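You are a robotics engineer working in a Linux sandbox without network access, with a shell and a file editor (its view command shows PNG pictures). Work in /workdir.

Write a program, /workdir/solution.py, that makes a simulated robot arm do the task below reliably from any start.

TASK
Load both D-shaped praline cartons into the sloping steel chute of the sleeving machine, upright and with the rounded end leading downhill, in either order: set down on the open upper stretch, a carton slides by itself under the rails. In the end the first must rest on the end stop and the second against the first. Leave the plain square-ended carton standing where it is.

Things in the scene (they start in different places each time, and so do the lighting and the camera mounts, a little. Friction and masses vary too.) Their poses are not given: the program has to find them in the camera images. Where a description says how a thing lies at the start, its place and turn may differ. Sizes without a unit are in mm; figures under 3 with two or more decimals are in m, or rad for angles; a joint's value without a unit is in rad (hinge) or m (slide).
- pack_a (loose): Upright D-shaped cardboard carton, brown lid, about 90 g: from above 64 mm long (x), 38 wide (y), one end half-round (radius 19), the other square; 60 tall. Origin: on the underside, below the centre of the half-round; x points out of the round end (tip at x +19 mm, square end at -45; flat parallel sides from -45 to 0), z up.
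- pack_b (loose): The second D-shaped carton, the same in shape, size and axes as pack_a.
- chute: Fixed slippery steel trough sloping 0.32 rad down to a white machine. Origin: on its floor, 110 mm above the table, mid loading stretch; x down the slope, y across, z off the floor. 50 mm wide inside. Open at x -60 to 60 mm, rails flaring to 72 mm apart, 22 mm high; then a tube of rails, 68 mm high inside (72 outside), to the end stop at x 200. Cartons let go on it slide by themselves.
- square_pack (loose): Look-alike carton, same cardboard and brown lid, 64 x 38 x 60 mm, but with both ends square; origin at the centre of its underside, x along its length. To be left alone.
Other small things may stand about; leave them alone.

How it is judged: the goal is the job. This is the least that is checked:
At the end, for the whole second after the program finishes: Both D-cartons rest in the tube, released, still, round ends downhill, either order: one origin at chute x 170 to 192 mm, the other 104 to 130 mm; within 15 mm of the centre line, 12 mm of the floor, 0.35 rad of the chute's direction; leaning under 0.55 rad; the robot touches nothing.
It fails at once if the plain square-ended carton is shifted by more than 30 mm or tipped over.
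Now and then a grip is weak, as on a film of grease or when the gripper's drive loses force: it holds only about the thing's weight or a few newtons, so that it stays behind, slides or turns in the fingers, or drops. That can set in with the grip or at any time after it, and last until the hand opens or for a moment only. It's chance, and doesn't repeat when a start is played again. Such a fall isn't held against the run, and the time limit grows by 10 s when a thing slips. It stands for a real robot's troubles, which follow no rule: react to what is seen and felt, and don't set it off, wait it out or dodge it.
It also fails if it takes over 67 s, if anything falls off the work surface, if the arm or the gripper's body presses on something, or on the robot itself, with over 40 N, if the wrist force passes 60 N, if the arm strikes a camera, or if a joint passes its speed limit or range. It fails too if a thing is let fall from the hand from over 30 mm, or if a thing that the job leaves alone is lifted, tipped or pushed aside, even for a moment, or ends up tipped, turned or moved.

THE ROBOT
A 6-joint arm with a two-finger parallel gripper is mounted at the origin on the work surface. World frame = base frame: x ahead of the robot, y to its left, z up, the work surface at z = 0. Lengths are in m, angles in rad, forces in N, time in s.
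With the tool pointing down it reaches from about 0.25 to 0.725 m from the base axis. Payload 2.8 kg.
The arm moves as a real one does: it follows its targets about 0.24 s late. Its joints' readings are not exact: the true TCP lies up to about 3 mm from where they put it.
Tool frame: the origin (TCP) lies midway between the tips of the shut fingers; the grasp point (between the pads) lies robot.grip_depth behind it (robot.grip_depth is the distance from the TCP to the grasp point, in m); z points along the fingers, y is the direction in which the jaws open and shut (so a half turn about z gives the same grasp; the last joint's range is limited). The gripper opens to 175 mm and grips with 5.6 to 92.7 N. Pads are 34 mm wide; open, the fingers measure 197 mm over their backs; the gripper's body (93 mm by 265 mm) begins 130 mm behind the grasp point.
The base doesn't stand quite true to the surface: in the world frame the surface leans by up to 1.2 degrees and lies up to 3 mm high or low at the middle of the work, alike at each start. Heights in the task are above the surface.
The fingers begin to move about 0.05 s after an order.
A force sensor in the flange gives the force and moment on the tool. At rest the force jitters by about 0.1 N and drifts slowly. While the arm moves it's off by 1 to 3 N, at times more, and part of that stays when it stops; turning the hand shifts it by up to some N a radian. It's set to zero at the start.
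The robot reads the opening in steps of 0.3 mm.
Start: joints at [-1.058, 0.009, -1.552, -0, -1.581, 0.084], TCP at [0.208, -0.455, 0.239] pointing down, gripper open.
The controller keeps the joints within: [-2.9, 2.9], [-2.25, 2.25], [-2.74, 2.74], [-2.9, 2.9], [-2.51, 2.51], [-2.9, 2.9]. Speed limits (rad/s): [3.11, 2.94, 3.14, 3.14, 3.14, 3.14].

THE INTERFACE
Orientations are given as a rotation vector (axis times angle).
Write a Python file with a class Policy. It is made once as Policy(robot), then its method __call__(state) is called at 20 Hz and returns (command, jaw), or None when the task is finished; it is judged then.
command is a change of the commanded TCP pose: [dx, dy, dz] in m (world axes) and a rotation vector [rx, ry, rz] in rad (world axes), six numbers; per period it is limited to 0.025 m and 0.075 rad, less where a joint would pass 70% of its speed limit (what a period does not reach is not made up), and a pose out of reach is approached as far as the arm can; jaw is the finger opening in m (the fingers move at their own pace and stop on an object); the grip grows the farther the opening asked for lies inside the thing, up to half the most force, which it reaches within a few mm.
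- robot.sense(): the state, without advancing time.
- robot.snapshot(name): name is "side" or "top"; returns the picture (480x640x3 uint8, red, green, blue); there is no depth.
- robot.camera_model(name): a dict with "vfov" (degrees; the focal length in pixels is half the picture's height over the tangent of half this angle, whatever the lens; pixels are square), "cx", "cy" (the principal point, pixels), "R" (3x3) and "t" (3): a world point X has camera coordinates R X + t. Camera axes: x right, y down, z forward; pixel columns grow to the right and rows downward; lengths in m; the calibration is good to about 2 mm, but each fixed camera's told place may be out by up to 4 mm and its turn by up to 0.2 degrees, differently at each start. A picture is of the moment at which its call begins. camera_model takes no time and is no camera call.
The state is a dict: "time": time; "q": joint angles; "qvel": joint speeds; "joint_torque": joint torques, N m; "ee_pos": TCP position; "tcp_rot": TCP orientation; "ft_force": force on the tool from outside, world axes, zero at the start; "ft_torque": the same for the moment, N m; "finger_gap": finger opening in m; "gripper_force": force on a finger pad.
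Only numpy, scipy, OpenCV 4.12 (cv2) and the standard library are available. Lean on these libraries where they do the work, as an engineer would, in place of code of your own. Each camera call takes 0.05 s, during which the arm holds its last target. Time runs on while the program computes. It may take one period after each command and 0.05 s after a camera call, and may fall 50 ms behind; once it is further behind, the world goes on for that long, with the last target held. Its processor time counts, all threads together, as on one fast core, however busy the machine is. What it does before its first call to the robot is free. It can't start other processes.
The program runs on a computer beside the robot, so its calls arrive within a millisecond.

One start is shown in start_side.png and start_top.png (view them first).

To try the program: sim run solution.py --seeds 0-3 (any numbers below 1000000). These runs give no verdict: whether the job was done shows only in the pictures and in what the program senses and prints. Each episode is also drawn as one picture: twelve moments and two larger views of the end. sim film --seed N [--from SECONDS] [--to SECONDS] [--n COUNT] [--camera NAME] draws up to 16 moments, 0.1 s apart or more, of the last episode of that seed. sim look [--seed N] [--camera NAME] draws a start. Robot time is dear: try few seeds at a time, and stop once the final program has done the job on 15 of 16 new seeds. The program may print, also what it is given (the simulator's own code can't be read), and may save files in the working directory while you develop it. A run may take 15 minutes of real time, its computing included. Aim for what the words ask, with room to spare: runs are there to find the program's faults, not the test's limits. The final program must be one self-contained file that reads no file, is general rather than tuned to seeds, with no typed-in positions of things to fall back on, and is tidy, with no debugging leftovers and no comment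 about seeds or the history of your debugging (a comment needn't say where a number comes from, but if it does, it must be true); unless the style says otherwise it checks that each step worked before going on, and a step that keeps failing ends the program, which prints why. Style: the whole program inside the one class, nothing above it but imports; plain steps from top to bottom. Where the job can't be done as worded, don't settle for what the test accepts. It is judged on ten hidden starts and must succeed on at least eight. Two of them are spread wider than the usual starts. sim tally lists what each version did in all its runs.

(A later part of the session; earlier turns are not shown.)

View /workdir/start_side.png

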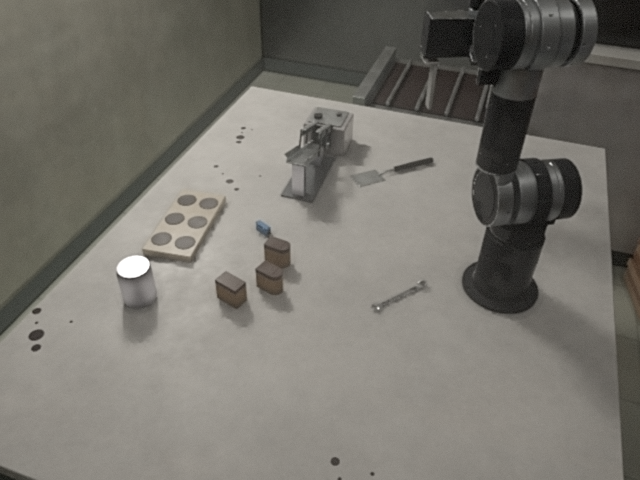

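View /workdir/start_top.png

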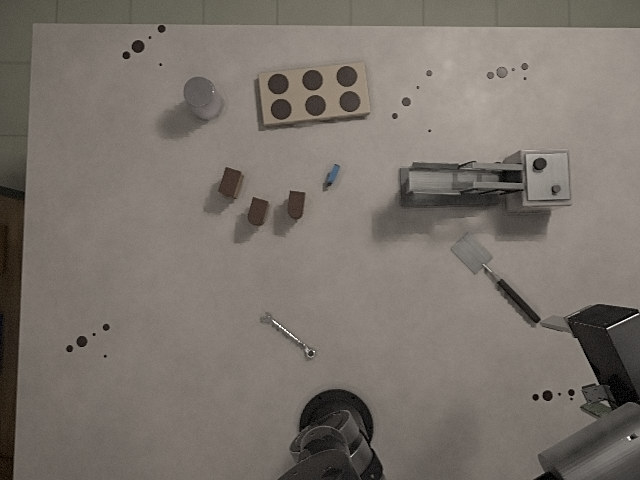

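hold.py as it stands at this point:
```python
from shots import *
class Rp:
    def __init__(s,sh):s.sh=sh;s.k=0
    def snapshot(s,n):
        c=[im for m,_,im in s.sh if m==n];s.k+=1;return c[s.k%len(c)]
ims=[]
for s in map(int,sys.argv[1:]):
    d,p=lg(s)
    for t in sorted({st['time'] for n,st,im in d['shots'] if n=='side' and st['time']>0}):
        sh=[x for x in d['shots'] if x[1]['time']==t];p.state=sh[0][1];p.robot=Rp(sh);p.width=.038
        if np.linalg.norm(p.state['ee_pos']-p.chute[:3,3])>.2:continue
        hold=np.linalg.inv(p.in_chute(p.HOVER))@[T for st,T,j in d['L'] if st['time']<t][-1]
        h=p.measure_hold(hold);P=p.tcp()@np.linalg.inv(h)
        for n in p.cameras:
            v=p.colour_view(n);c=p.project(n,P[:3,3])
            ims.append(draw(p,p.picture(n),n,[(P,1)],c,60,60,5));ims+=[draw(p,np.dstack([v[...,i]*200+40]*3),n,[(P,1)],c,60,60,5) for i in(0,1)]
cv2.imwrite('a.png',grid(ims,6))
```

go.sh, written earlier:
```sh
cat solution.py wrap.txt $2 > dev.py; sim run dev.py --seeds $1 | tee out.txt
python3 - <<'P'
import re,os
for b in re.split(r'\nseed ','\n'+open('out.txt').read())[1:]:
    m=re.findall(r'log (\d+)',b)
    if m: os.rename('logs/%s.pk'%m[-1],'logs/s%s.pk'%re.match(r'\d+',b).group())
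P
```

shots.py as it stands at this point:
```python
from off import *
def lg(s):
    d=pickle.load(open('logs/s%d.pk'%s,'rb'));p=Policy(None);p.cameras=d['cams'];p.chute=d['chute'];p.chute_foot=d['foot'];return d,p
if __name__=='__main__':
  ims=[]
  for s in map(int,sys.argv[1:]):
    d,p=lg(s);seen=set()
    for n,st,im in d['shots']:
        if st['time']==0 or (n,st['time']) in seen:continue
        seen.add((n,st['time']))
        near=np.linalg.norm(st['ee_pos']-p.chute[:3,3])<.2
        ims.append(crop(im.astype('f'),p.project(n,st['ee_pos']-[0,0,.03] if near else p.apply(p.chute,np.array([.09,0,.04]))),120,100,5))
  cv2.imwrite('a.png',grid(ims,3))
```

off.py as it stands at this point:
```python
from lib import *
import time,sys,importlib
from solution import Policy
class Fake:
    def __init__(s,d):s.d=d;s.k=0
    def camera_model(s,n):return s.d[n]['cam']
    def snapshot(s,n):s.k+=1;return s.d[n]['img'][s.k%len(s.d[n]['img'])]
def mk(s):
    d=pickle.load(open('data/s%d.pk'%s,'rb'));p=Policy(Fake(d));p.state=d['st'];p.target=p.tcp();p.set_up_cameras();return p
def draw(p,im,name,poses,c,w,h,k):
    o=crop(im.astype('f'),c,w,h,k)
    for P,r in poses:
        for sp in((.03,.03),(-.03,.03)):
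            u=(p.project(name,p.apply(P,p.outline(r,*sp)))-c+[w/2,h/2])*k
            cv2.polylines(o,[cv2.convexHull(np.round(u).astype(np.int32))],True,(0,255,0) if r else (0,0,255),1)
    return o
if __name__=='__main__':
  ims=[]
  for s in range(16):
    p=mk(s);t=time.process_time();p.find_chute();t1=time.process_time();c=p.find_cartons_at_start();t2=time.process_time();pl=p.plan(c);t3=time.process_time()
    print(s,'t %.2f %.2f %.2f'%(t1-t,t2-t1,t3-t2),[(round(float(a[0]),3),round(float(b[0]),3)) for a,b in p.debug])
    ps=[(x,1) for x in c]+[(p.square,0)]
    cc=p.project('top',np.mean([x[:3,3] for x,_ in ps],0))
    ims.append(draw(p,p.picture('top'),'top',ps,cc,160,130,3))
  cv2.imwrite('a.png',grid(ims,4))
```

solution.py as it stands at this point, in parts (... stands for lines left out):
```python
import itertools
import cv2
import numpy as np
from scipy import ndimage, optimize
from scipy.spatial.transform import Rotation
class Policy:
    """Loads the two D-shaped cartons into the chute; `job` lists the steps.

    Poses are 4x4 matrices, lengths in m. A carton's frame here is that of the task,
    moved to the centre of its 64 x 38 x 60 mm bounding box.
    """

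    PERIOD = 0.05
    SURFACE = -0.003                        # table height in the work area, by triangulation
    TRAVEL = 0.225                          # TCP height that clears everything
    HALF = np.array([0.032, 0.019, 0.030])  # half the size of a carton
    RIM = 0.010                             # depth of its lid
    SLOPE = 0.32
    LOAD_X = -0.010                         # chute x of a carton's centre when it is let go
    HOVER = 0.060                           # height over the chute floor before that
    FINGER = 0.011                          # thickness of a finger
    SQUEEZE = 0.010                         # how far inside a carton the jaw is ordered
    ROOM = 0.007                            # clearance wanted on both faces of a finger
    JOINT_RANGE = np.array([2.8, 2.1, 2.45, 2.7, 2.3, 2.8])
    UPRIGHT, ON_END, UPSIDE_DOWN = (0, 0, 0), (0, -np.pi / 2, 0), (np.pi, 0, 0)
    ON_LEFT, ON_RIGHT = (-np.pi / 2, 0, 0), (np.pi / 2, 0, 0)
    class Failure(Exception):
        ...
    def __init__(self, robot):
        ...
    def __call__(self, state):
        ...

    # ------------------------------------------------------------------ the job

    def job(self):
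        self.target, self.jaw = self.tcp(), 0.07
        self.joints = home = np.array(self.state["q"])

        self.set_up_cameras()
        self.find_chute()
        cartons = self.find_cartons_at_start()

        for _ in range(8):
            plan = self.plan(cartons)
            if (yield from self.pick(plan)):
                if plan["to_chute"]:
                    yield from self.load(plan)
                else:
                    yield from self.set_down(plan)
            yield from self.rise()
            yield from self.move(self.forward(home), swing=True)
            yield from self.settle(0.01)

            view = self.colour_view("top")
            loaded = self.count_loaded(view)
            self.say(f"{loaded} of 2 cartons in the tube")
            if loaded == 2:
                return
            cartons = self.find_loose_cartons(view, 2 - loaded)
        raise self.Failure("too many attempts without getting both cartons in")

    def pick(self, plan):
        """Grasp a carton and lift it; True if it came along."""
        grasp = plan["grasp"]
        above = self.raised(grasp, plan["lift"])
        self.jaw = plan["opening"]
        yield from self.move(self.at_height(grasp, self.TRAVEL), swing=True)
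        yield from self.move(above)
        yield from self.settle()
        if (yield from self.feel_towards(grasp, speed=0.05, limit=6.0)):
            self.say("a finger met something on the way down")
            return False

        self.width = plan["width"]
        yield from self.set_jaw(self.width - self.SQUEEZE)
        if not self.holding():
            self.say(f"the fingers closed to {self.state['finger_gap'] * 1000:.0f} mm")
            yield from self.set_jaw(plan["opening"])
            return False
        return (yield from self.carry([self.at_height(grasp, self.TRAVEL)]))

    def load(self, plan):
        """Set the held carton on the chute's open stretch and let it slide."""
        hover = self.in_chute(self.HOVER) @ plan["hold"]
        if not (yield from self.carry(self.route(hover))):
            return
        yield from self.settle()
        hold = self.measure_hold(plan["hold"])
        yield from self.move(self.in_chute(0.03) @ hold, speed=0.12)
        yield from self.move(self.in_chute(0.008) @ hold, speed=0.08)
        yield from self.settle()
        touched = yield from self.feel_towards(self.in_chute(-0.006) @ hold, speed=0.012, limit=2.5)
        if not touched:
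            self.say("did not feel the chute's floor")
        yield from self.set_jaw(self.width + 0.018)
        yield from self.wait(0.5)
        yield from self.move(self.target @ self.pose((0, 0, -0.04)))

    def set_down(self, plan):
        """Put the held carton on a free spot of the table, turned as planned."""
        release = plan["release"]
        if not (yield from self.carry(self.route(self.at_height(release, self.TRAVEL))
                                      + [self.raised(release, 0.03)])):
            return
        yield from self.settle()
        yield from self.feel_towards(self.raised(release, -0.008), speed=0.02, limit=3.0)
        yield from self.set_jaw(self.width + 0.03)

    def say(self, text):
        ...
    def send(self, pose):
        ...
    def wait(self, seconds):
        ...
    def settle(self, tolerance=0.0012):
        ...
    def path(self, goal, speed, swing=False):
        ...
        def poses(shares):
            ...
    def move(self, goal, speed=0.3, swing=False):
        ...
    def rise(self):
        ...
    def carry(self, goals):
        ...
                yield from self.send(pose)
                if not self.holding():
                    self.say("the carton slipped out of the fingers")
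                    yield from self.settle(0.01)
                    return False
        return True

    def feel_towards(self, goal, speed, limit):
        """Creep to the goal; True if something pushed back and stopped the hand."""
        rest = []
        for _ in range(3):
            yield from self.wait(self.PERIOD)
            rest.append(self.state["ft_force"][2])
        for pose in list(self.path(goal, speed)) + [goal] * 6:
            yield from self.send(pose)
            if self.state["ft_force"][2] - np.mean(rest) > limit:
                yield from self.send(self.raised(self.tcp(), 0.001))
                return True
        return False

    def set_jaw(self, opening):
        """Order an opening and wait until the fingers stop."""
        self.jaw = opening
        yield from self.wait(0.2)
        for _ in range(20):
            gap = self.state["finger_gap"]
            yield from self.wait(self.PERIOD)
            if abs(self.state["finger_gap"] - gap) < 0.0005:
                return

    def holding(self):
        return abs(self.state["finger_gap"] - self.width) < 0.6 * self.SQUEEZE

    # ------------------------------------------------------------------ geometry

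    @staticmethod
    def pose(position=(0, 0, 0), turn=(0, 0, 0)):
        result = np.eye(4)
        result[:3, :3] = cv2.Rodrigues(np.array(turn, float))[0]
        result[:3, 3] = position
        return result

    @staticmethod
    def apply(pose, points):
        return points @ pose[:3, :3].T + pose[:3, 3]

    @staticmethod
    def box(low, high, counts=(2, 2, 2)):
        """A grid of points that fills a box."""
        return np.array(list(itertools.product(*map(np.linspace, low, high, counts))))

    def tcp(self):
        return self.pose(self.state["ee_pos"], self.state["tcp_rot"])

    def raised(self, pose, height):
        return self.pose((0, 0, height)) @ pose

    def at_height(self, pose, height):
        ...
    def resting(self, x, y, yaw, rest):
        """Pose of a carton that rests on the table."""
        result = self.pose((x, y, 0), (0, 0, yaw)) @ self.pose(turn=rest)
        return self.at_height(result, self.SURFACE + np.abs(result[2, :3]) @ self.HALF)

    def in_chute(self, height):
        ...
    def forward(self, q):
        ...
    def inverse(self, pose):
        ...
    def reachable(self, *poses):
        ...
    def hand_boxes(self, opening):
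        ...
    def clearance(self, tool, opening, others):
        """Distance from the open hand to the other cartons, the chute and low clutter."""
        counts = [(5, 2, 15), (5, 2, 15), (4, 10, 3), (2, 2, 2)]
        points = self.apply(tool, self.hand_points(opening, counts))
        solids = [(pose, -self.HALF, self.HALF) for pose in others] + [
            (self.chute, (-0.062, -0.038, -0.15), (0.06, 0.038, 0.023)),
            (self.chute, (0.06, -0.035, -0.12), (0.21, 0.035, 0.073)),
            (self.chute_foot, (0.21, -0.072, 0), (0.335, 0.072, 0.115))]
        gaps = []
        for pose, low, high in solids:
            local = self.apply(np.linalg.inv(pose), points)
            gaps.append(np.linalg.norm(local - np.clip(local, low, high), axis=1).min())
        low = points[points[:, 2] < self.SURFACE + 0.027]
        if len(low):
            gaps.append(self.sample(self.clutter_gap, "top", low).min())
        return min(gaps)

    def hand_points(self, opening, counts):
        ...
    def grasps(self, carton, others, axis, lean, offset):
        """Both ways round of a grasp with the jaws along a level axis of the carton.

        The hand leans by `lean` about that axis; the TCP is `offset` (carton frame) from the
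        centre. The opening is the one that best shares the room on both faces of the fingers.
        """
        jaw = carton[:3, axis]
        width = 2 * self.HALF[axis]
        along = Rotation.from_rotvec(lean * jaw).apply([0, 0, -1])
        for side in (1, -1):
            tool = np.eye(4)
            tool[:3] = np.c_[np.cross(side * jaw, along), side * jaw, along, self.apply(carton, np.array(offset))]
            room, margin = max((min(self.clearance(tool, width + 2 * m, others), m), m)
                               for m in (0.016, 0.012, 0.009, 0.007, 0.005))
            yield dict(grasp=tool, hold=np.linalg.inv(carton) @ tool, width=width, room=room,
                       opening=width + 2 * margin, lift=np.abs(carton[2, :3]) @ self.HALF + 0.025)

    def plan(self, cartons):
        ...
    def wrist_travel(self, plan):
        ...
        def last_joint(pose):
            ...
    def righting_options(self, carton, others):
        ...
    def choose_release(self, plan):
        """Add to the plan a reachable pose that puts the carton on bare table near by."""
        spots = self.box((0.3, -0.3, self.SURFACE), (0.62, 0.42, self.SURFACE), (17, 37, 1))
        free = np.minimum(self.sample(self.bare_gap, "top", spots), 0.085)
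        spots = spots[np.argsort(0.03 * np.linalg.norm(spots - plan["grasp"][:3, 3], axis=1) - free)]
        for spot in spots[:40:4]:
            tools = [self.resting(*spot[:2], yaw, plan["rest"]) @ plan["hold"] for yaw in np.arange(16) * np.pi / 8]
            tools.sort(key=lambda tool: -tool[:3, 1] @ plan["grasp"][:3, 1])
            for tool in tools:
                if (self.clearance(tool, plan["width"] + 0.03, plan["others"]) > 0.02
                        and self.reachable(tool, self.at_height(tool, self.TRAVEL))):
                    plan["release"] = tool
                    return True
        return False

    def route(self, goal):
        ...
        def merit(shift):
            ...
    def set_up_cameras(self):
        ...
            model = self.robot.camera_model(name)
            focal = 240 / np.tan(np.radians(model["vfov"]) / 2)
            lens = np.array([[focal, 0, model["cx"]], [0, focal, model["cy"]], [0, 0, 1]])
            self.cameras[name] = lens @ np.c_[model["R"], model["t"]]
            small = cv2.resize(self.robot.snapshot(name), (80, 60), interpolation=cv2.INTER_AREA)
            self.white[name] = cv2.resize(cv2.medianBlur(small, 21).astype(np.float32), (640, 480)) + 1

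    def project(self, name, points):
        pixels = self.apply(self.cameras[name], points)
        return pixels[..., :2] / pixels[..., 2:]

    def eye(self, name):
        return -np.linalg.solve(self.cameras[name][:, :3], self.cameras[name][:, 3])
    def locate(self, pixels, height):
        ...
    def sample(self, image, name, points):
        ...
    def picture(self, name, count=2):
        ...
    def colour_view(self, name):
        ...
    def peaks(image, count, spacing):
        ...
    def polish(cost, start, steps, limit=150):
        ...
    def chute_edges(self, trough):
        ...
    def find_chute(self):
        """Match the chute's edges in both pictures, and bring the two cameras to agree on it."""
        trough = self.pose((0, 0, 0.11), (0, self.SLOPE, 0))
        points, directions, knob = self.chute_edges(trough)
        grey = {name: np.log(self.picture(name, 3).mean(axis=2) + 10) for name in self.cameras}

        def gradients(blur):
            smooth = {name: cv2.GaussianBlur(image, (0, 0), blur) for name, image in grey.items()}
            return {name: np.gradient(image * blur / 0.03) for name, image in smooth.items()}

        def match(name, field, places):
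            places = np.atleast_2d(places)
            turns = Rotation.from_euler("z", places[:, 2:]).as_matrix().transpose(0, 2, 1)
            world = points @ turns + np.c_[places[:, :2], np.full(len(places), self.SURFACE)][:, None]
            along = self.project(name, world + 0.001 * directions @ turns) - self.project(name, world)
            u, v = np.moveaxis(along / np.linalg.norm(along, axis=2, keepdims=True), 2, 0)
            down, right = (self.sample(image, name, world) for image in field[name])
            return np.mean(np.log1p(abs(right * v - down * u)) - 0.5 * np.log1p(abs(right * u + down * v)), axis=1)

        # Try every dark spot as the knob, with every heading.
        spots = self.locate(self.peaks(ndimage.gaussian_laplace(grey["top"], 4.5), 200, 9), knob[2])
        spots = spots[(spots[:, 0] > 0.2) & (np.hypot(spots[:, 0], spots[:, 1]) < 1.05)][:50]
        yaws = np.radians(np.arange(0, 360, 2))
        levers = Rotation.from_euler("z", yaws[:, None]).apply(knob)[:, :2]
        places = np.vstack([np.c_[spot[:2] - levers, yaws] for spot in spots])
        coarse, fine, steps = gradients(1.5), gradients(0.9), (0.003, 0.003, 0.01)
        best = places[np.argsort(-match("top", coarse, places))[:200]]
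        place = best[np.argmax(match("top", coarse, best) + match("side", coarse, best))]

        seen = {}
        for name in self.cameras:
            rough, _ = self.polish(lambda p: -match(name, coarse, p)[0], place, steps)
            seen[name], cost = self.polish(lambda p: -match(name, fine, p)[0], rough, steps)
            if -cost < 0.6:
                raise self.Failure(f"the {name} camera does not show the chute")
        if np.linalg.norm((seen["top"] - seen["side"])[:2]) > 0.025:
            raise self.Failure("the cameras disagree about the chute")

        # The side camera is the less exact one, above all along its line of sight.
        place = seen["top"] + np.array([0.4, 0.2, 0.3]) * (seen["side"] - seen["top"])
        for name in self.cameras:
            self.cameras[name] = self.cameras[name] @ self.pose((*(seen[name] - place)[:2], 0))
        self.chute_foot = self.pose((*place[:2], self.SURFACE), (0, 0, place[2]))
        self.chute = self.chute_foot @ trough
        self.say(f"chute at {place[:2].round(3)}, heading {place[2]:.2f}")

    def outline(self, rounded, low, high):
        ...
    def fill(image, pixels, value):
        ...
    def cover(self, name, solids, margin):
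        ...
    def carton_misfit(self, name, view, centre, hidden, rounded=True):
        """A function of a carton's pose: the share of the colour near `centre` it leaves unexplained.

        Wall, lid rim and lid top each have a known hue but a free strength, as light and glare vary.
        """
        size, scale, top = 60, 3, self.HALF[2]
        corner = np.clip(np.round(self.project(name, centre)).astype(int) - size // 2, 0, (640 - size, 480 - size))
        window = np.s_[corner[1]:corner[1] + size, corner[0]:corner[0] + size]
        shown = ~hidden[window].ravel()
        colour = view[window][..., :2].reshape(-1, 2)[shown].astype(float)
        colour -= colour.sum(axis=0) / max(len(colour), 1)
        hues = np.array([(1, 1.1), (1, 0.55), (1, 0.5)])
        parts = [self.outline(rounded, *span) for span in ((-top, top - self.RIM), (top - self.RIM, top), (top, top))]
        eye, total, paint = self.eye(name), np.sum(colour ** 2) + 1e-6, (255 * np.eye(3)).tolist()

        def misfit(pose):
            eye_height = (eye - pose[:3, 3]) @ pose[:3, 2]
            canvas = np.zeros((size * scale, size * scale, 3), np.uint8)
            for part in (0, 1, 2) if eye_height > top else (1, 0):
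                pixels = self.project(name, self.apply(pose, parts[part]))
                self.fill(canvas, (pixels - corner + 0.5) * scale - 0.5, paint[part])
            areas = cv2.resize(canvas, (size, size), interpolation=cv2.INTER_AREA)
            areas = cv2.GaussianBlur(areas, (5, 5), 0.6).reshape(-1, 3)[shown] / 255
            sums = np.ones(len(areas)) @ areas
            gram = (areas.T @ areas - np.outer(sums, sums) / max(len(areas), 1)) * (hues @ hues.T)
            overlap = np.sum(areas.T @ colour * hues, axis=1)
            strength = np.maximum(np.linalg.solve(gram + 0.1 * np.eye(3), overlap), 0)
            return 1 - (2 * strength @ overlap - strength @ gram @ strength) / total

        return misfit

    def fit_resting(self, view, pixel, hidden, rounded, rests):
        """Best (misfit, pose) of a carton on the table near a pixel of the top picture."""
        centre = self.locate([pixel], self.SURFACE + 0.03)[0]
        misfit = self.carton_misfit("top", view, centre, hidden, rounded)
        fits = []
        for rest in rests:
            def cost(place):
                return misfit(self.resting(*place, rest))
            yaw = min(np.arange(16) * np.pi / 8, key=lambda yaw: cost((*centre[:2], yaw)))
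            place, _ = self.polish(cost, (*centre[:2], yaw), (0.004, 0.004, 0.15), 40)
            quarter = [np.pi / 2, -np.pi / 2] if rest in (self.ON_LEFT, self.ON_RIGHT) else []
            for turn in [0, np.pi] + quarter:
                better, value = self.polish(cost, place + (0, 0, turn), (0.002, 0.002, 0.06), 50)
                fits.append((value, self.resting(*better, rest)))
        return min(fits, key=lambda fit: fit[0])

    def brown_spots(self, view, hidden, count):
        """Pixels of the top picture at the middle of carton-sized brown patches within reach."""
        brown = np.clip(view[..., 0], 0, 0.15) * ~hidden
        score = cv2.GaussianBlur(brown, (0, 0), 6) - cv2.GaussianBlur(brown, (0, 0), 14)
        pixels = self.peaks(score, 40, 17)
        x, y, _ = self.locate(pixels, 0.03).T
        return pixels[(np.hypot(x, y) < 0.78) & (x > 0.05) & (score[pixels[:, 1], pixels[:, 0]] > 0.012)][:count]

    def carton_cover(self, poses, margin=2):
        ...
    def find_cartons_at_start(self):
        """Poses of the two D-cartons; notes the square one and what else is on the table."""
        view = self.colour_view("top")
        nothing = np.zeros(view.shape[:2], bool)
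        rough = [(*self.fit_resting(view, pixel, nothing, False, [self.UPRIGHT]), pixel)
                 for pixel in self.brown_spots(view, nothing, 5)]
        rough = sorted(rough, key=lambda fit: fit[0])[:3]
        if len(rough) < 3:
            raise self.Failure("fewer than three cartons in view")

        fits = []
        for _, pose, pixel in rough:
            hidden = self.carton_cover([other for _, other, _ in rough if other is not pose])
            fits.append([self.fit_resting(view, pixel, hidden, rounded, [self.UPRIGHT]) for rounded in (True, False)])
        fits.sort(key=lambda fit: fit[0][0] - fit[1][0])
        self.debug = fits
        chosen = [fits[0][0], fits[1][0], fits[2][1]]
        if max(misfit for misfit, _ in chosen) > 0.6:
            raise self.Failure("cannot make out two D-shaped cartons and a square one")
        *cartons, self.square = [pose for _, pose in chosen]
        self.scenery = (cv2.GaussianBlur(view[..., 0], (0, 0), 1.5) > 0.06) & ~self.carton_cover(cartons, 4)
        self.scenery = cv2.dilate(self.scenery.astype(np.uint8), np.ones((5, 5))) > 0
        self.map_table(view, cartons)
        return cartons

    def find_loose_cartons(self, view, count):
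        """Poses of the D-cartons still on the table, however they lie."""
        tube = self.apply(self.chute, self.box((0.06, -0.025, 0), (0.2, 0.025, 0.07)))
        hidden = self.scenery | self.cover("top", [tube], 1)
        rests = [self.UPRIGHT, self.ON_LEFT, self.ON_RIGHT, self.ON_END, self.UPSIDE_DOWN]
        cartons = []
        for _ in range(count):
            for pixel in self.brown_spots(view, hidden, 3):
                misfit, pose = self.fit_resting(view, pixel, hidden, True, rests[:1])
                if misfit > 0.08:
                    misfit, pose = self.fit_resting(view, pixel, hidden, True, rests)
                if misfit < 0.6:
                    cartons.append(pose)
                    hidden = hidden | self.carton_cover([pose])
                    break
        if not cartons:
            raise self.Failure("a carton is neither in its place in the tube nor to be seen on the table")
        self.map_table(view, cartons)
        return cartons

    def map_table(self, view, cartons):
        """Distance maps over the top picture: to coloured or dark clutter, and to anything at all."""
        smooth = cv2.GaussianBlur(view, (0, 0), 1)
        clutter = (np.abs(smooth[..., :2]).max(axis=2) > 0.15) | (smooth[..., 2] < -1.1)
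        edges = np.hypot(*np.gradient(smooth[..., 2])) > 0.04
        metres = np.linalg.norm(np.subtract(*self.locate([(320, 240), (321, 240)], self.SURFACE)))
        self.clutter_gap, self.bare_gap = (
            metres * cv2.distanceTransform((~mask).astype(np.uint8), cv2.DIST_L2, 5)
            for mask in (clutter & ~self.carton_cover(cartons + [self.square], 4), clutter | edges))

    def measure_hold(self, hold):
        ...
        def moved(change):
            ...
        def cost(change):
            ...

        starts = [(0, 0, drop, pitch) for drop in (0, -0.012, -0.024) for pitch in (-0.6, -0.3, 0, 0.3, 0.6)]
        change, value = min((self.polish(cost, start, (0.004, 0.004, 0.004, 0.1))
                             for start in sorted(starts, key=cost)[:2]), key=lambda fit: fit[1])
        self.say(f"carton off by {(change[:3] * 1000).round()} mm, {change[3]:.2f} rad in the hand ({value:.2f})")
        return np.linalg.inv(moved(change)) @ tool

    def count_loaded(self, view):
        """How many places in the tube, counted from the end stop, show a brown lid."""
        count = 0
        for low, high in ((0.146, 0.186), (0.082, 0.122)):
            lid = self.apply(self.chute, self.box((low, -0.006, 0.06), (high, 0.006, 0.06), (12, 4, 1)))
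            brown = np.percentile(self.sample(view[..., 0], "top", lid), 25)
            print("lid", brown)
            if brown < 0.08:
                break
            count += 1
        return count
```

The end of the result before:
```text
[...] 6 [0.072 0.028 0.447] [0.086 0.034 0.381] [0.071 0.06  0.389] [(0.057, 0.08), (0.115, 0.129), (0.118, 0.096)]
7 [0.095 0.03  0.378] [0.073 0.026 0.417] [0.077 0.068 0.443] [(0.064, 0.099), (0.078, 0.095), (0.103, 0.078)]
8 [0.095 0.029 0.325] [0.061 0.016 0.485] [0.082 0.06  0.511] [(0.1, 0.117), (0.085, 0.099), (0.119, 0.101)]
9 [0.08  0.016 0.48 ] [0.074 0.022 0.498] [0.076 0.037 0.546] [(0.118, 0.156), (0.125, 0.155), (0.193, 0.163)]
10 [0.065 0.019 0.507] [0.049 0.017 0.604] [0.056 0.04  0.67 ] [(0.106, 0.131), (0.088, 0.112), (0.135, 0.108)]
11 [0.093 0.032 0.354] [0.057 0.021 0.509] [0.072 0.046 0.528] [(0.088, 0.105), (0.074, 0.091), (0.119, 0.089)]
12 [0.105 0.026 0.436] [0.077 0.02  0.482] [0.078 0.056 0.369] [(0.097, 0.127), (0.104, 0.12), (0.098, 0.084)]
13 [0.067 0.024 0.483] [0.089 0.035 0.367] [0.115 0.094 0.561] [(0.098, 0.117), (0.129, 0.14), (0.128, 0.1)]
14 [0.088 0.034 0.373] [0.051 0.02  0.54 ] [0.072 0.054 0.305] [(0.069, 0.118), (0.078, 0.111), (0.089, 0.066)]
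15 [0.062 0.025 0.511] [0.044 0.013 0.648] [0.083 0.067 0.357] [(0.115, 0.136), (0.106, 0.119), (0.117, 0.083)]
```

```bash
cd /workdir; python3 - <<'E'
s=open('solution.py').read()
def rep(a,b):
    global s
    assert s.count(a)==1,a
    s=s.replace(a,b)
rep("[(1, 1.1), (1, 0.55), (1, 0.5)]","[(1, 0.78), (1, 0.38), (1, 0.33)]")
rep('''    @staticmethod
    def peaks''','''    @staticmethod
    def brownness(view):
        return view[..., 0] / (view[..., 2] + 0.1)

    @staticmethod
    def peaks''')
rep("np.clip(view[..., 0], 0, 0.15) * ~hidden","np.clip(self.brownness(view), 0, 0.12) * ~hidden")
rep("> 0.012)]","> 0.01)]")
rep("(cv2.GaussianBlur(view[..., 0], (0, 0), 1.5) > 0.06)","(cv2.GaussianBlur(self.brownness(view), (0, 0), 1.5) > 0.05)")
rep("(np.abs(smooth[..., :2]).max(axis=2) > 0.15) | (smooth[..., 2] < -1.1)","(np.abs(smooth[..., :2]).max(axis=2) > 0.12 * (smooth[..., 2] + 0.1)) | (smooth[..., 2] < 0.28)")
rep("np.gradient(smooth[..., 2])) > 0.04","np.gradient(smooth[..., 2])) > 0.035")
a=s.index('    def count_loaded')
s=s[:a]+'''    def count_loaded(self, view):
        """How many places in the tube, counted from the end stop, hold an upright carton."""
        def patch(low, high):
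            points = self.apply(self.chute, self.box(low, high, (8, 3, 3)))
            return np.median([self.sample(view[..., i], "top", points) for i in range(3)], axis=1)

        first_lid = patch((0.146, -0.005, 0.06), (0.18, 0.005, 0.06))
        second_lid = patch((0.082, -0.005, 0.06), (0.116, 0.005, 0.06))
        second_back = patch((0.072, -0.008, 0.018), (0.072, 0.008, 0.036))
        print(first_lid, second_lid, second_back)
        if self.brownness(first_lid) < 0.07:
            return 0
        lids = [first_lid]
        if min(self.brownness(second_lid), self.brownness(second_back)) > 0.07:
            lids.append(second_lid)
        if any(lid[1] > 0.65 * lid[0] for lid in lids):
            raise self.Failure("a carton lies in the tube without its lid up, where the hand cannot reach it")
        return len(lids)
'''
rep('''        above = self.raised(grasp, plan["lift"])
''','''        brink = self.raised(grasp, plan["brink"])
''')
rep('''        yield from self.move(above)
        yield from self.settle()
        if (yield from self.feel_towards(grasp, speed=0.05, limit=6.0)):
''','''        yield from self.move(self.raised(brink, 0.008))
        yield from self.settle(0.002)
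        if (yield from self.feel_towards([(self.raised(brink, -0.01), 0.025), (grasp, 0.05)], limit=4.0)):
''')
rep("lift=np.abs(carton[2, :3]) @ self.HALF + 0.025)","\n                       brink=top - tool[2, 3] + 0.017 * abs(np.sin(lean)))")
rep("opening=width + 2 * margin, \n","opening=width + 2 * margin,\n")
rep("        along = Rotation.from_rotvec(lean","        top = carton[2, 3] + np.abs(carton[2, :3]) @ self.HALF\n        along = Rotation.from_rotvec(lean")
rep("self.feel_towards(self.in_chute(-0.006) @ hold, speed=0.012, limit=2.5)","self.feel_towards([(self.in_chute(-0.012) @ hold, 0.016)], limit=2.5)")
rep("self.feel_towards(self.raised(release, -0.008), speed=0.02, limit=3.0)","self.feel_towards([(self.raised(release, -0.008), 0.025)], limit=3.0)")
a=s.index('    def feel_towards');b=s.index('    def set_jaw')
s=s[:a]+'''    def feel_towards(self, legs, limit):
        """Creep along (goal, speed) legs; True if something pushed back and stopped the hand."""
        rest, track, position = [], [], self.target[:3, 3]
        for _ in range(2):
            yield from self.wait(self.PERIOD)
            rest.append(self.state["ft_force"][2])
        for goal, speed in legs:
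            steps = int(np.linalg.norm(goal[:3, 3] - position) / (speed * self.PERIOD)) + 1
            track += list(np.linspace(position, goal[:3, 3], steps + 1)[1:])
            position = goal[:3, 3]
        for position in track + [position] * 7:
            yield from self.send(self.pose(position - self.target[:3, 3]) @ self.target)
            if self.state["ft_force"][2] - np.mean(rest) > limit:
                yield from self.send(self.raised(self.tcp(), 0.0005))
                return True
        return False

'''+s[b:]
open('solution.py','w').write(s)
E
cat >> shots.py <<'E'
E
sed -i "s/p.chute_foot=d\['foot'\];/p.chute_foot=d['foot'];p.white=d.get('white') or mk(s).white;/" shots.py
OMP_NUM_THREADS=1 python3 off.py | grep -v ' s  '; python3 hold.py 0 1 2
```

View /workdir/a.png

```text
0 t 0.61 1.22 0.04 [(0.06, 0.085), (0.071, 0.096), (0.084, 0.063)]
1 t 0.48 1.21 0.04 [(0.055, 0.08), (0.055, 0.076), (0.074, 0.055)]
2 t 0.50 1.26 0.04 [(0.064, 0.09), (0.068, 0.089), (0.091, 0.066)]
3 t 0.47 1.24 0.04 [(0.074, 0.109), (0.06, 0.088), (0.085, 0.067)]
4 t 0.50 1.30 0.04 [(0.088, 0.118), (0.081, 0.107), (0.084, 0.065)]
5 t 0.48 1.21 0.04 [(0.072, 0.115), (0.067, 0.084), (0.1, 0.082)]
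6 t 0.48 1.24 0.04 [(0.061, 0.087), (0.118, 0.134), (0.112, 0.093)]
7 t 0.59 1.20 0.04 [(0.053, 0.09), (0.056, 0.076), (0.085, 0.063)]
8 t 0.47 1.20 0.04 [(0.087, 0.106), (0.072, 0.089), (0.102, 0.088)]
9 t 0.62 1.23 0.04 [(0.095, 0.136), (0.109, 0.14), (0.164, 0.137)]
10 t 0.48 1.21 0.04 [(0.088, 0.115), (0.071, 0.097), (0.118, 0.092)]
11 t 0.50 1.22 0.04 [(0.07, 0.09), (0.079, 0.098), (0.106, 0.081)]
12 t 0.48 1.28 0.04 [(0.066, 0.103), (0.072, 0.094), (0.074, 0.062)]
13 t 0.47 1.22 0.04 [(0.094, 0.116), (0.114, 0.128), (0.119, 0.095)]
14 t 0.47 1.25 0.04 [(0.068, 0.119), (0.075, 0.112), (0.084, 0.063)]
15 t 0.47 1.22 0.04 [(0.111, 0.134), (0.096, 0.11), (0.112, 0.079)]
 11.9 s  carton off by [ 8.  3. -5.] mm, 0.04 rad in the hand (0.20)
 12.0 s  carton off by [-2.  0. -8.] mm, -0.01 rad in the hand (0.17)
 11.0 s  carton off by [ 1.  8. -3.] mm, 0.03 rad in the hand (0.28)
```

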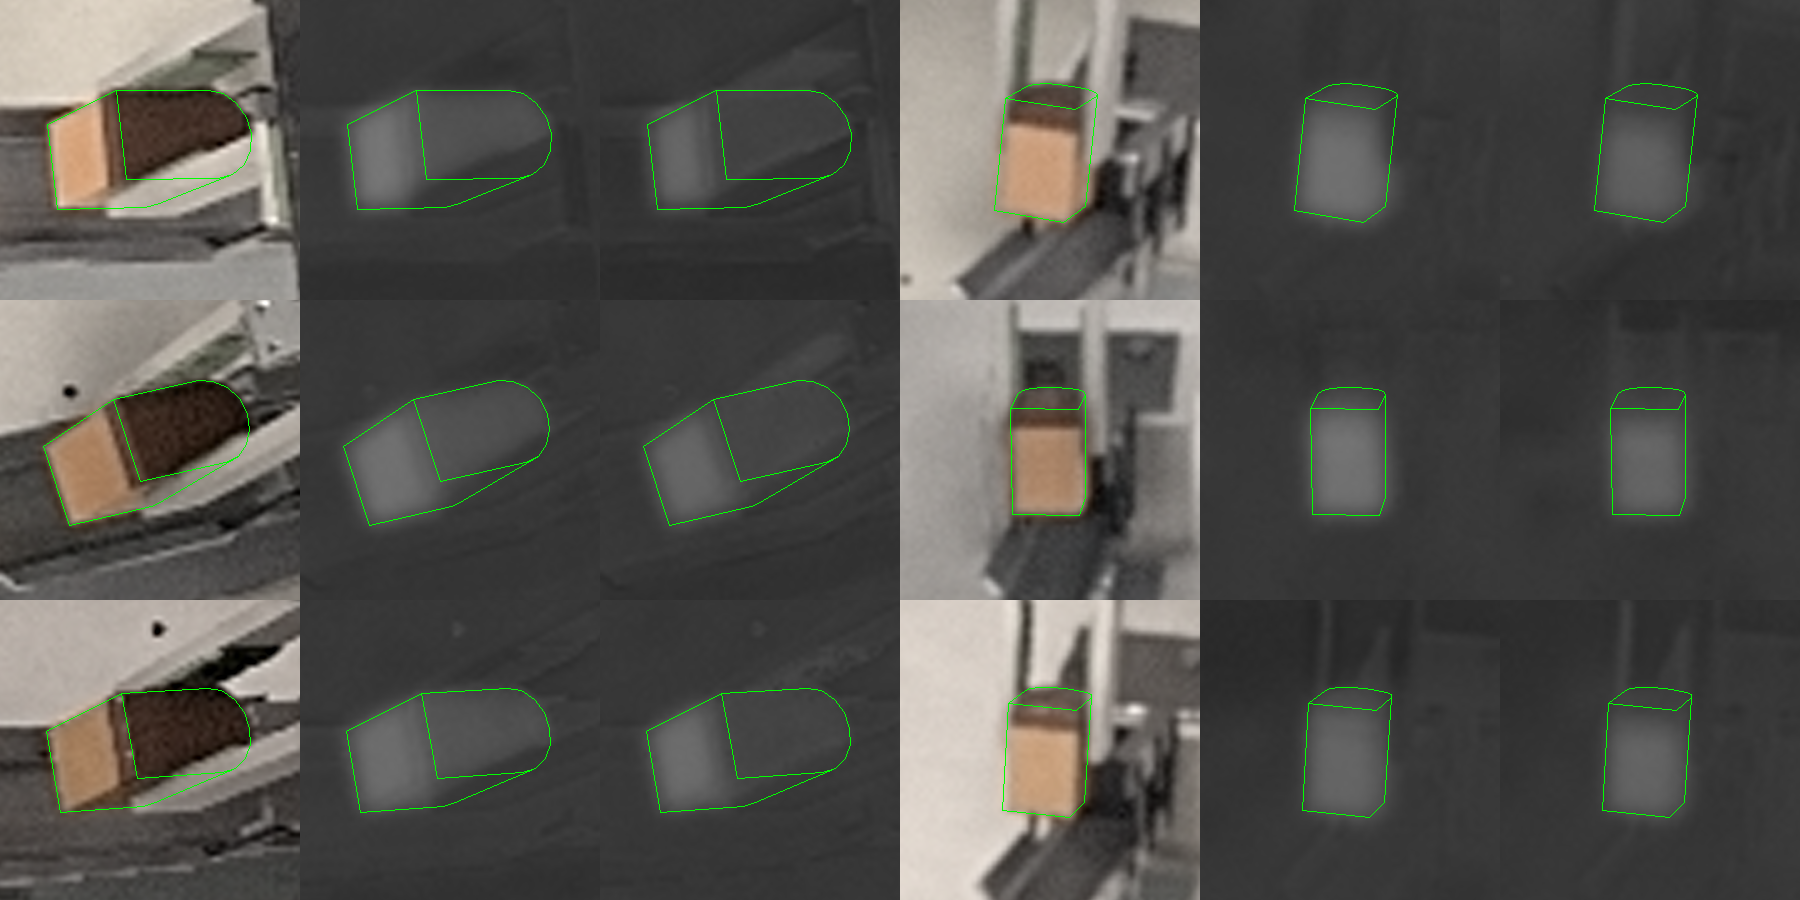

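```bash
cd /workdir; cat > stain.py <<'E'
from off import *
import io,contextlib
def blobs(im):
    g=im.mean(2);bg=cv2.medianBlur(g.astype(np.uint8),31).astype(np.float32);w=np.clip(1-g/bg,0,1)
    n,l,st,c=cv2.connectedComponentsWithStats((w>.3).astype(np.uint8));o=[]
    for i in range(1,n):
        if 4<st[i,4]<200 and st[i,2]<18 and st[i,3]<18:o.append(c[i])
    return np.array(o)
ref=np.array([[1013,459],[966,518],[942,548],[907,-431],[902,-240],[826,-180],[788,-150],[244,578]])/1e3
D=[load(s) for s in range(16)];U={}
for s,d in enumerate(D):
    for n in d:
        u=blobs(d[n][0]);X=back(d[n][1],u)[:,:2]
        for k,r in enumerate(ref):
            e=np.linalg.norm(X-r,axis=1)
            if e.min()<.017:U[s,n,k]=u[e.argmin()]
W=[]
for k in range(len(ref)):
    X=[]
    for s,d in enumerate(D):
        if (s,'top',k) in U and (s,'side',k) in U:
            h=cv2.triangulatePoints(PM(d['top'][1]),PM(d['side'][1]),U[s,'top',k][:,None],U[s,'side',k][:,None])[:,0];X.append(h[:3]/h[3])
    W.append(np.mean(X,0));print(len(X),W[-1]*1e3,np.std(X,0)*1e3)
W=np.array(W);c=np.linalg.lstsq(np.c_[np.ones(len(W)),W[:,:2]],W[:,2],rcond=None)[0];print('plane',c*1e3)
for s,d in enumerate(D):
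    p=mk(s)
    with contextlib.redirect_stdout(io.StringIO()):p.find_chute()
    ks=[k for k in range(len(ref)) if (s,'top',k) in U]
    print(s,np.mean([back(d['top'][1],U[s,'top',k],W[k,2])[0]-W[k] for k in ks],0)[:2]*1e3,np.mean([p.locate([U[s,'top',k]],W[k,2])[0]-W[k] for k in ks],0)[:2]*1e3)
E
python3 stain.py
```

```text
15 [1016.8  460.8   -6.9] [4.1 2.1 4.3]
15 [969.  520.9  -7.5] [3.8 2.1 4.2]
15 [944.8 550.9  -7.4] [3.8 2.  4.1]
15 [ 907.5 -430.8    0.4] [4.2 4.2 5.8]
15 [ 903.6 -240.3   -1.3] [3.9 3.4 5.2]
15 [ 827.8 -180.2   -2.3] [4.1 3.1 5.8]
14 [ 789.  -149.9   -1.4] [3.5 3.1 5. ]
16 [242.4 580.8  -6.7] [2.  2.  3.8]
plane [-1.9 -1.5 -7.8]
0 [4.1 0.5] [2.  1.5]
1 [-3.7  7. ] [-2.6  4.6]
2 [6.3 0.1] [8.5 1.1]
3 [ 1.2 -3.3] [ 1.9 -4.8]
4 [-3.4 -2.7] [-2.2 -1.2]
5 [-1.  -0.9] [ 0.5 -1.5]
6 [-1.4 -1.8] [-0.4 -2.3]
7 [-1.4 -1.8] [ 0.5 -2. ]
8 [ 0.9 -2.5] [ 1.3 -3.9]
9 [5.5 0.3] [3.3 2. ]
10 [ 0.1 -1.9] [ 0.1 -0.3]
11 [-4.9 -0.7] [-2.3 -1.4]
12 [0.7 1.1] [2.4 0.9]
13 [3.3 0.6] [1.4 0.1]
14 [-2.4  3.3] [-0.3  2.1]
15 [-1.2  2.4] [-2.7  2.6]
```

```bash
cd /workdir; cat > base.py <<'E'
exec(open('stain.py').read().split("for s,d in enumerate(D):\n    p=mk")[0])
from scipy import ndimage as ni
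a=np.radians(np.arange(-100,101,4));ring=np.c_[np.cos(a),np.sin(a),0*a]
def sc(g,cam,x,y,r,z):
    P=ring*r+[x,y,z]
    f=lambda P:ni.map_coordinates(g,proj(cam,P).T[::-1],order=1)
    return np.mean(f(P+ring*.002)-f(P-ring*.002))
E=[];ims=[]
for s,d in enumerate(D):
    g=cv2.GaussianBlur(d['top'][0].mean(2),(0,0),.8);cam=d['top'][1]
    best=min((Policy.polish(lambda v:-sc(g,cam,*v,0.0),(0,0,r),(.003,.003,.002),300) for r in(.085,.09,.095,.1)),key=lambda f:f[1])
    ks=[k for k in range(len(ref)) if (s,'top',k) in U]
    e=np.mean([back(cam,U[s,'top',k],W[k,2])[0]-W[k] for k in ks],0)[:2]
    k2=[k for k in ks if k in(5,6)];e2=np.mean([back(cam,U[s,'top',k],W[k,2])[0]-W[k] for k in k2],0)[:2];e3=(back(cam,U[s,'top',7],W[7,2])[0]-W[7])[:2]
    E.append(np.r_[best[0],(e2+e3)/2]);print(s,best[0]*1e3,'%.0f'%best[1],E[-1][3:]*1e3)
    if s<6:ims.append(crop(d['top'][0],proj(cam,np.zeros(3)),120,100,5))
E=np.array(E)*1e3;print(E.mean(0),E.std(0),(E[:,:2]-E[:,3:]).mean(0),(E[:,:2]-E[:,3:]).std(0))
cv2.imwrite('a.png',grid(ims,3))
E
python3 base.py
```

View /workdir/a.png

```text
15 [1016.8  460.8   -6.9] [4.1 2.1 4.3]
15 [969.  520.9  -7.5] [3.8 2.1 4.2]
15 [944.8 550.9  -7.4] [3.8 2.  4.1]
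15 [ 907.5 -430.8    0.4] [4.2 4.2 5.8]
15 [ 903.6 -240.3   -1.3] [3.9 3.4 5.2]
15 [ 827.8 -180.2   -2.3] [4.1 3.1 5.8]
14 [ 789.  -149.9   -1.4] [3.5 3.1 5. ]
16 [242.4 580.8  -6.7] [2.  2.  3.8]
plane [-1.9 -1.5 -7.8]
0 [ 3.7  2.1 92.1] -44 [3.8 0.9]
1 [-2.4  6.6 92.3] -50 [-3.7  6.8]
2 [ 5.3  0.1 92.1] -44 [ 5.4 -0.2]
3 [-0.7 -2.7 92.6] -42 [ 0.9 -3.4]
4 [-2.4  1.1 92.1] -47 [-2.6 -1.9]
5 [-0.3  1.8 91.9] -43 [-0.2 -0.3]
6 [-1.3 -3.5 92.5] -42 [-1.8 -2.6]
7 [-1.1 -2.6 92.3] -47 [-1.7 -2.7]
8 [-0.1 -0.7 92.4] -45 [ 0.8 -1.8]
9 [ 5.4  2.2 92.2] -43 [5.8 0.4]
10 [ 0.6  0.6 92.4] -33 [ 0.2 -1.1]
11 [-6.  -1.8 92.8] -50 [-5.  -1.1]
12 [ 1.6  2.9 92.4] -32 [0.8 1.2]
13 [ 2.   0.4 92.4] -39 [2.6 0.6]
14 [-3.2  2.  92.3] -45 [-2.8  2.8]
15 [-1.9  1.7 92.8] -41 [-1.5  2.1]
[-0.1  0.6 92.4  0.1 -0. ] [3.  2.4 0.2 3.  2.5] [-0.1  0.6] [0.7 1.1]
```

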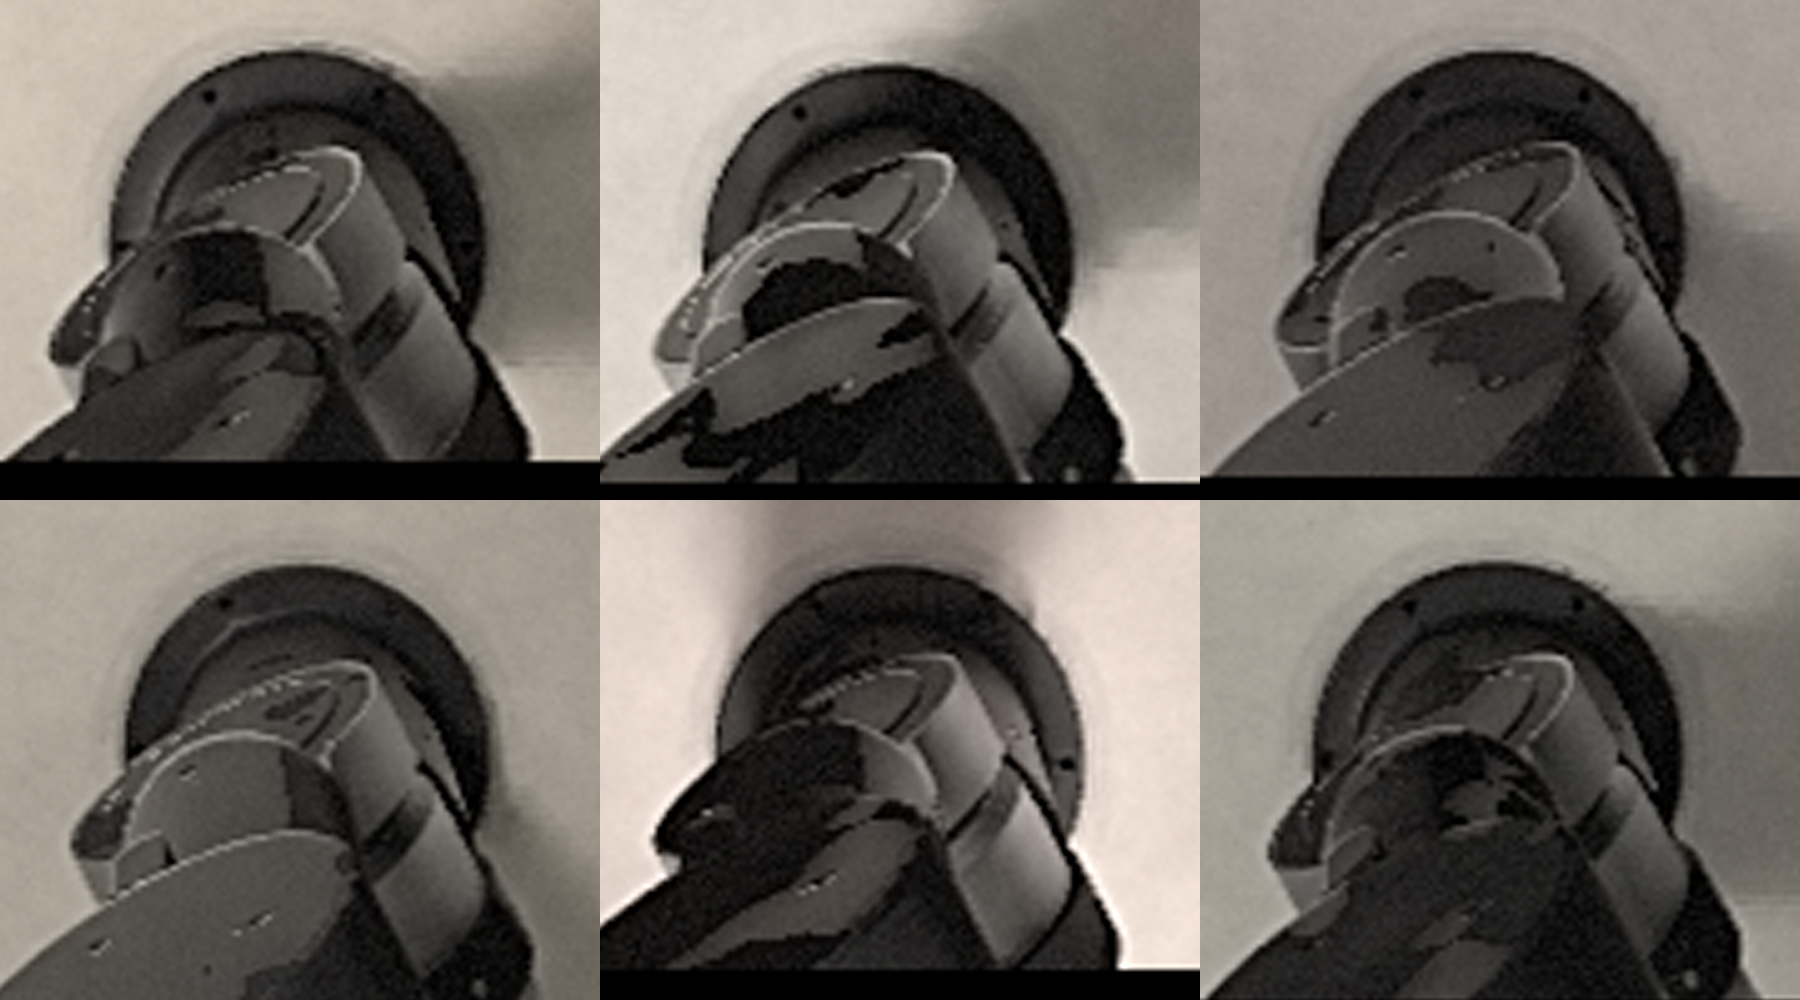

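```bash
cd /workdir; cat > ed.py <<'E'
s=open('/workdir/solution.py').read()
def rep(a,b):
    global s
    assert s.count(a)==1,(s.count(a),a)
    s=s.replace(a,b)
def sect(a,b,new):
    global s
    i=s.index(a);j=s.index(b,i) if b else len(s);s=s[:i]+new+s[j:]
def save():open('/workdir/solution.py','w').write(s)
E
python3 - <<'E'
from ed import *
rep("    SURFACE = -0.003                        # table height in the work area, by triangulation\n","")
rep('''    def tcp(self):''','''    @staticmethod
    def surface(x, y):
        """Height of the table: a plane, triangulated with the two cameras."""
        return -0.0019 - 0.0015 * x - 0.0078 * y

    def tcp(self):''')
rep("self.SURFACE + np.abs(result","self.surface(x, y) + np.abs(result")
rep("points[:, 2] < self.SURFACE + 0.027","points[:, 2] < self.surface(*tool[:2, 3]) + 0.027")
rep("(0.3, -0.3, self.SURFACE), (0.62, 0.42, self.SURFACE)","(0.3, -0.3, 0), (0.62, 0.42, 0)")
rep("np.full(len(places), self.SURFACE)","self.surface(*places[:, :2].T)")
rep("self.pose((*place[:2], self.SURFACE)","self.pose((*place[:2], self.surface(*place[:2]))")
rep("self.locate([pixel], self.SURFACE + 0.03)","self.locate([pixel], 0.027)")
rep("(321, 240)], self.SURFACE)","(321, 240)], 0)")
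sect("        # The side camera is the less","        self.chute_foot =",'''        place = seen["top"]
        self.cameras["side"] = self.cameras["side"] @ self.pose((*(seen["side"] - place)[:2], 0))
''')
rep("and bring the two cameras to agree on it","and bring the side camera to agree with the top one")
rep("        self.set_up_cameras()\n","        self.set_up_cameras()\n        self.correct_top_camera()\n")
rep('''    def project(self''','''    def correct_top_camera(self):
        """Remove the camera's offset by finding the dark rim of the robot's foot around the origin."""
        grey = cv2.GaussianBlur(self.picture("top").mean(axis=2), (0, 0), 0.8)
        angles = np.radians(np.arange(-100, 101, 4))
        ring = np.c_[np.cos(angles), np.sin(angles), 0 * angles]

        def cost(offset):
            inside, outside = (self.sample(grey, "top", ring * radius + (*offset, 0)) for radius in (0.0904, 0.0944))
            return np.mean(inside - outside)

        start = min(self.box((-0.009, -0.009), (0.009, 0.009), (7, 7)), key=cost)
        offset, value = self.polish(cost, start, (0.002, 0.002))
        if value > -0.1 * np.median(grey):
            raise self.Failure("the top camera does not show the robot's foot")
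        self.cameras["top"] = self.cameras["top"] @ self.pose((*offset, 0))

    def project(self''')
rep("cv2.GaussianBlur(areas, (5, 5), 0.6)","cv2.GaussianBlur(areas, (7, 7), 1.2)")
rep("if misfit > 0.08:","if misfit > 0.05:")
save()
E
sed -i 's/p.set_up_cameras();return p/p.set_up_cameras();p.correct_top_camera();return p/' off.py
OMP_NUM_THREADS=1 python3 off.py | grep -v ' s  '; bash go.sh 0-3
```

```text
0 t 0.61 1.28 0.04 [(0.047, 0.068), (0.059, 0.077), (0.067, 0.051)]
1 t 0.45 1.27 0.04 [(0.043, 0.06), (0.044, 0.058), (0.056, 0.043)]
2 t 0.48 1.26 0.04 [(0.062, 0.08), (0.054, 0.072), (0.074, 0.055)]
3 t 0.46 1.23 0.04 [(0.069, 0.099), (0.053, 0.073), (0.07, 0.058)]
4 t 0.56 1.26 0.04 [(0.083, 0.109), (0.082, 0.104), (0.07, 0.057)]
5 t 0.46 1.21 0.04 [(0.058, 0.098), (0.052, 0.066), (0.077, 0.062)]
6 t 0.58 1.22 0.04 [(0.052, 0.072), (0.101, 0.115), (0.094, 0.082)]
7 t 0.47 1.29 0.04 [(0.043, 0.073), (0.049, 0.065), (0.07, 0.053)]
8 t 0.59 1.23 0.04 [(0.062, 0.077), (0.078, 0.093), (0.087, 0.078)]
9 t 0.48 1.30 0.04 [(0.086, 0.12), (0.098, 0.121), (0.143, 0.124)]
10 t 0.59 1.29 0.04 [(0.065, 0.087), (0.079, 0.096), (0.096, 0.078)]
11 t 0.48 1.28 0.04 [(0.067, 0.083), (0.06, 0.076), (0.086, 0.065)]
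12 t 0.53 1.25 0.04 [(0.047, 0.081), (0.057, 0.073), (0.053, 0.043)]
13 t 0.47 1.27 0.04 [(0.083, 0.1), (0.1, 0.109), (0.096, 0.078)]
14 t 0.48 1.26 0.05 [(0.052, 0.096), (0.068, 0.094), (0.066, 0.049)]
15 t 0.48 1.26 0.04 [(0.096, 0.117), (0.086, 0.096), (0.095, 0.068)]
seed 0: ran (35.77 s, 1.47 s of it while the program computed)
  peaks (forces smoothed over 0.04 s; joint_speed as a share of its limit): {'wrist_N': 11.74, 'joint_speed': 0.37}
  printed:
      0.0 s  chute at [ 0.601 -0.102], heading 4.80
      0.0 s  taking the carton at [0.366 0.329] to the chute, 16 mm of room
     11.9 s  carton off by [ 8.  2. -2.] mm, 0.01 rad in the hand (0.14)
    [0.0945446  0.03444619 0.25219536] [0.10294841 0.06290569 0.51521206] [-7.2253228e-05 -2.8291149e-02  5.2825963e-01]
     18.3 s  1 of 2 cartons in the tube
     18.3 s  taking the carton at [0.527 0.208] to the chute, 16 mm of room
     28.5 s  carton off by [ 9.  0. -4.] mm, 0.10 rad in the hand (0.38)
    [0.09425188 0.03322517 0.25326294] [0.09496742 0.02784398 0.28769726] [0.18167858 0.13385952 0.7560262 ]
     34.3 s  2 of 2 cartons in the tube
    log 12019
seed 1: ran (45.84 s, 1.44 s of it while the program computed)
  peaks (forces smoothed over 0.04 s; joint_speed as a share of its limit): {'wrist_N': 8.93, 'joint_speed': 0.53}
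  printed:
      0.0 s  chute at [ 0.662 -0.213], heading 4.98
      0.0 s  taking the carton at [0.598 0.298] to the chute, 16 mm of room
     12.1 s  carton off by [ 3.  0. -2.] mm, -0.00 rad in the hand (0.12)
    [0.10322848 0.04681779 0.23744637] [0.12465639 0.10480775 0.47630516] [3.2878382e-04 1.0026542e-03 4.7114441e-01]
     17.7 s  1 of 2 cartons in the tube
     17.7 s  taking the carton at [0.445 0.06 ] to the chute, 16 mm of room
     24.4 s  the carton slipped out of the fingers
    [0.1028819  0.04464987 0.23425803] [0.12443686 0.10729741 0.4811198 ] [0.00536932 0.00118477 0.47141227]
     28.4 s  1 of 2 cartons in the tube
     28.4 s  taking the carton at [0.444 0.061] to the chute, 16 mm of room
     37.6 s  carton off by [ 9.  0. -5.] mm, -0.01 rad in the hand (0.26)
    [0.10148615 0.04848543 0.22406276] [0.10300186 0.04856711 0.23792942] [0.18798968 0.1473989  0.698603  ]
     44.4 s  2 of 2 cartons in the tube
    log 12021
seed 2: ran (46.58 s, 2.23 s of it while the program computed)
  peaks (forces smoothed over 0.04 s; joint_speed as a share of its limit): {'wrist_N': 8.21, 'joint_speed': 0.5}
  printed:
      0.0 s  chute at [ 0.628 -0.169], heading 4.88
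      0.0 s  taking the carton at [0.472 0.098] to the chute, 16 mm of room
      8.2 s  the carton slipped out of the fingers
    [-0.00214575 -0.00863695  0.10366066] [-2.2437598e-05 -4.7322381e-03  3.3923918e-01] [ 0.00363728 -0.00547229  0.4112568 ]
     11.9 s  0 of 2 cartons in the tube
     11.9 s  taking the carton at [0.473 0.099] to the chute, 16 mm of room
     21.8 s  carton off by [ 2.  0. -1.] mm, 0.00 rad in the hand (0.21)
    [0.09420289 0.04069347 0.21879432] [0.12578282 0.12555996 0.5492605 ] [ 1.5295618e-02 -3.8278260e-04  3.9673871e-01]
     28.3 s  1 of 2 cartons in the tube
     28.3 s  taking the carton at [0.454 0.259] to the chute, 16 mm of room
     38.5 s  carton off by [10. -0. -5.] mm, 0.03 rad in the hand (0.42)
    [0.09367964 0.04091557 0.21753603] [0.08886237 0.04076063 0.21837184] [0.15127674 0.14759833 0.65829355]
     45.2 s  2 of 2 cartons in the tube
    log 12023
seed 3: ran (37.0 s, 1.55 s of it while the program computed)
  peaks (forces smoothed over 0.04 s; joint_speed as a share of its limit): {'wrist_N': 9.95, 'joint_speed': 0.35}
  printed:
      0.0 s  chute at [ 0.578 -0.194], heading 4.76
      0.0 s  taking the carton at [0.552 0.33 ] to the chute, 16 mm of room
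     12.0 s  carton off by [3. 3. 1.] mm, 0.04 rad in the hand (0.18)
    [0.09768514 0.03861515 0.26226047] [0.10302527 0.08974808 0.39326385] [ 0.01864729 -0.02276555  0.48115587]
     18.3 s  1 of 2 cartons in the tube
     18.3 s  taking the carton at [0.426 0.342] to the chute, 16 mm of room
     29.2 s  carton off by [ 7.  2. -1.] mm, 0.09 rad in the hand (0.39)
    [0.09848574 0.03998718 0.2696371 ] [0.09356632 0.03585075 0.27020445] [0.1405703  0.12608153 0.6668754 ]
     35.5 s  2 of 2 cartons in the tube
    log 12028
seed 0 drawn, picture: /workdir/pics/film_26_0.png
seed 1 drawn, picture: /workdir/pics/film_26_1.png
seed 2 drawn, picture: /workdir/pics/film_26_2.png
seed 3 drawn, picture: /workdir/pics/film_26_3.png
4 run
```

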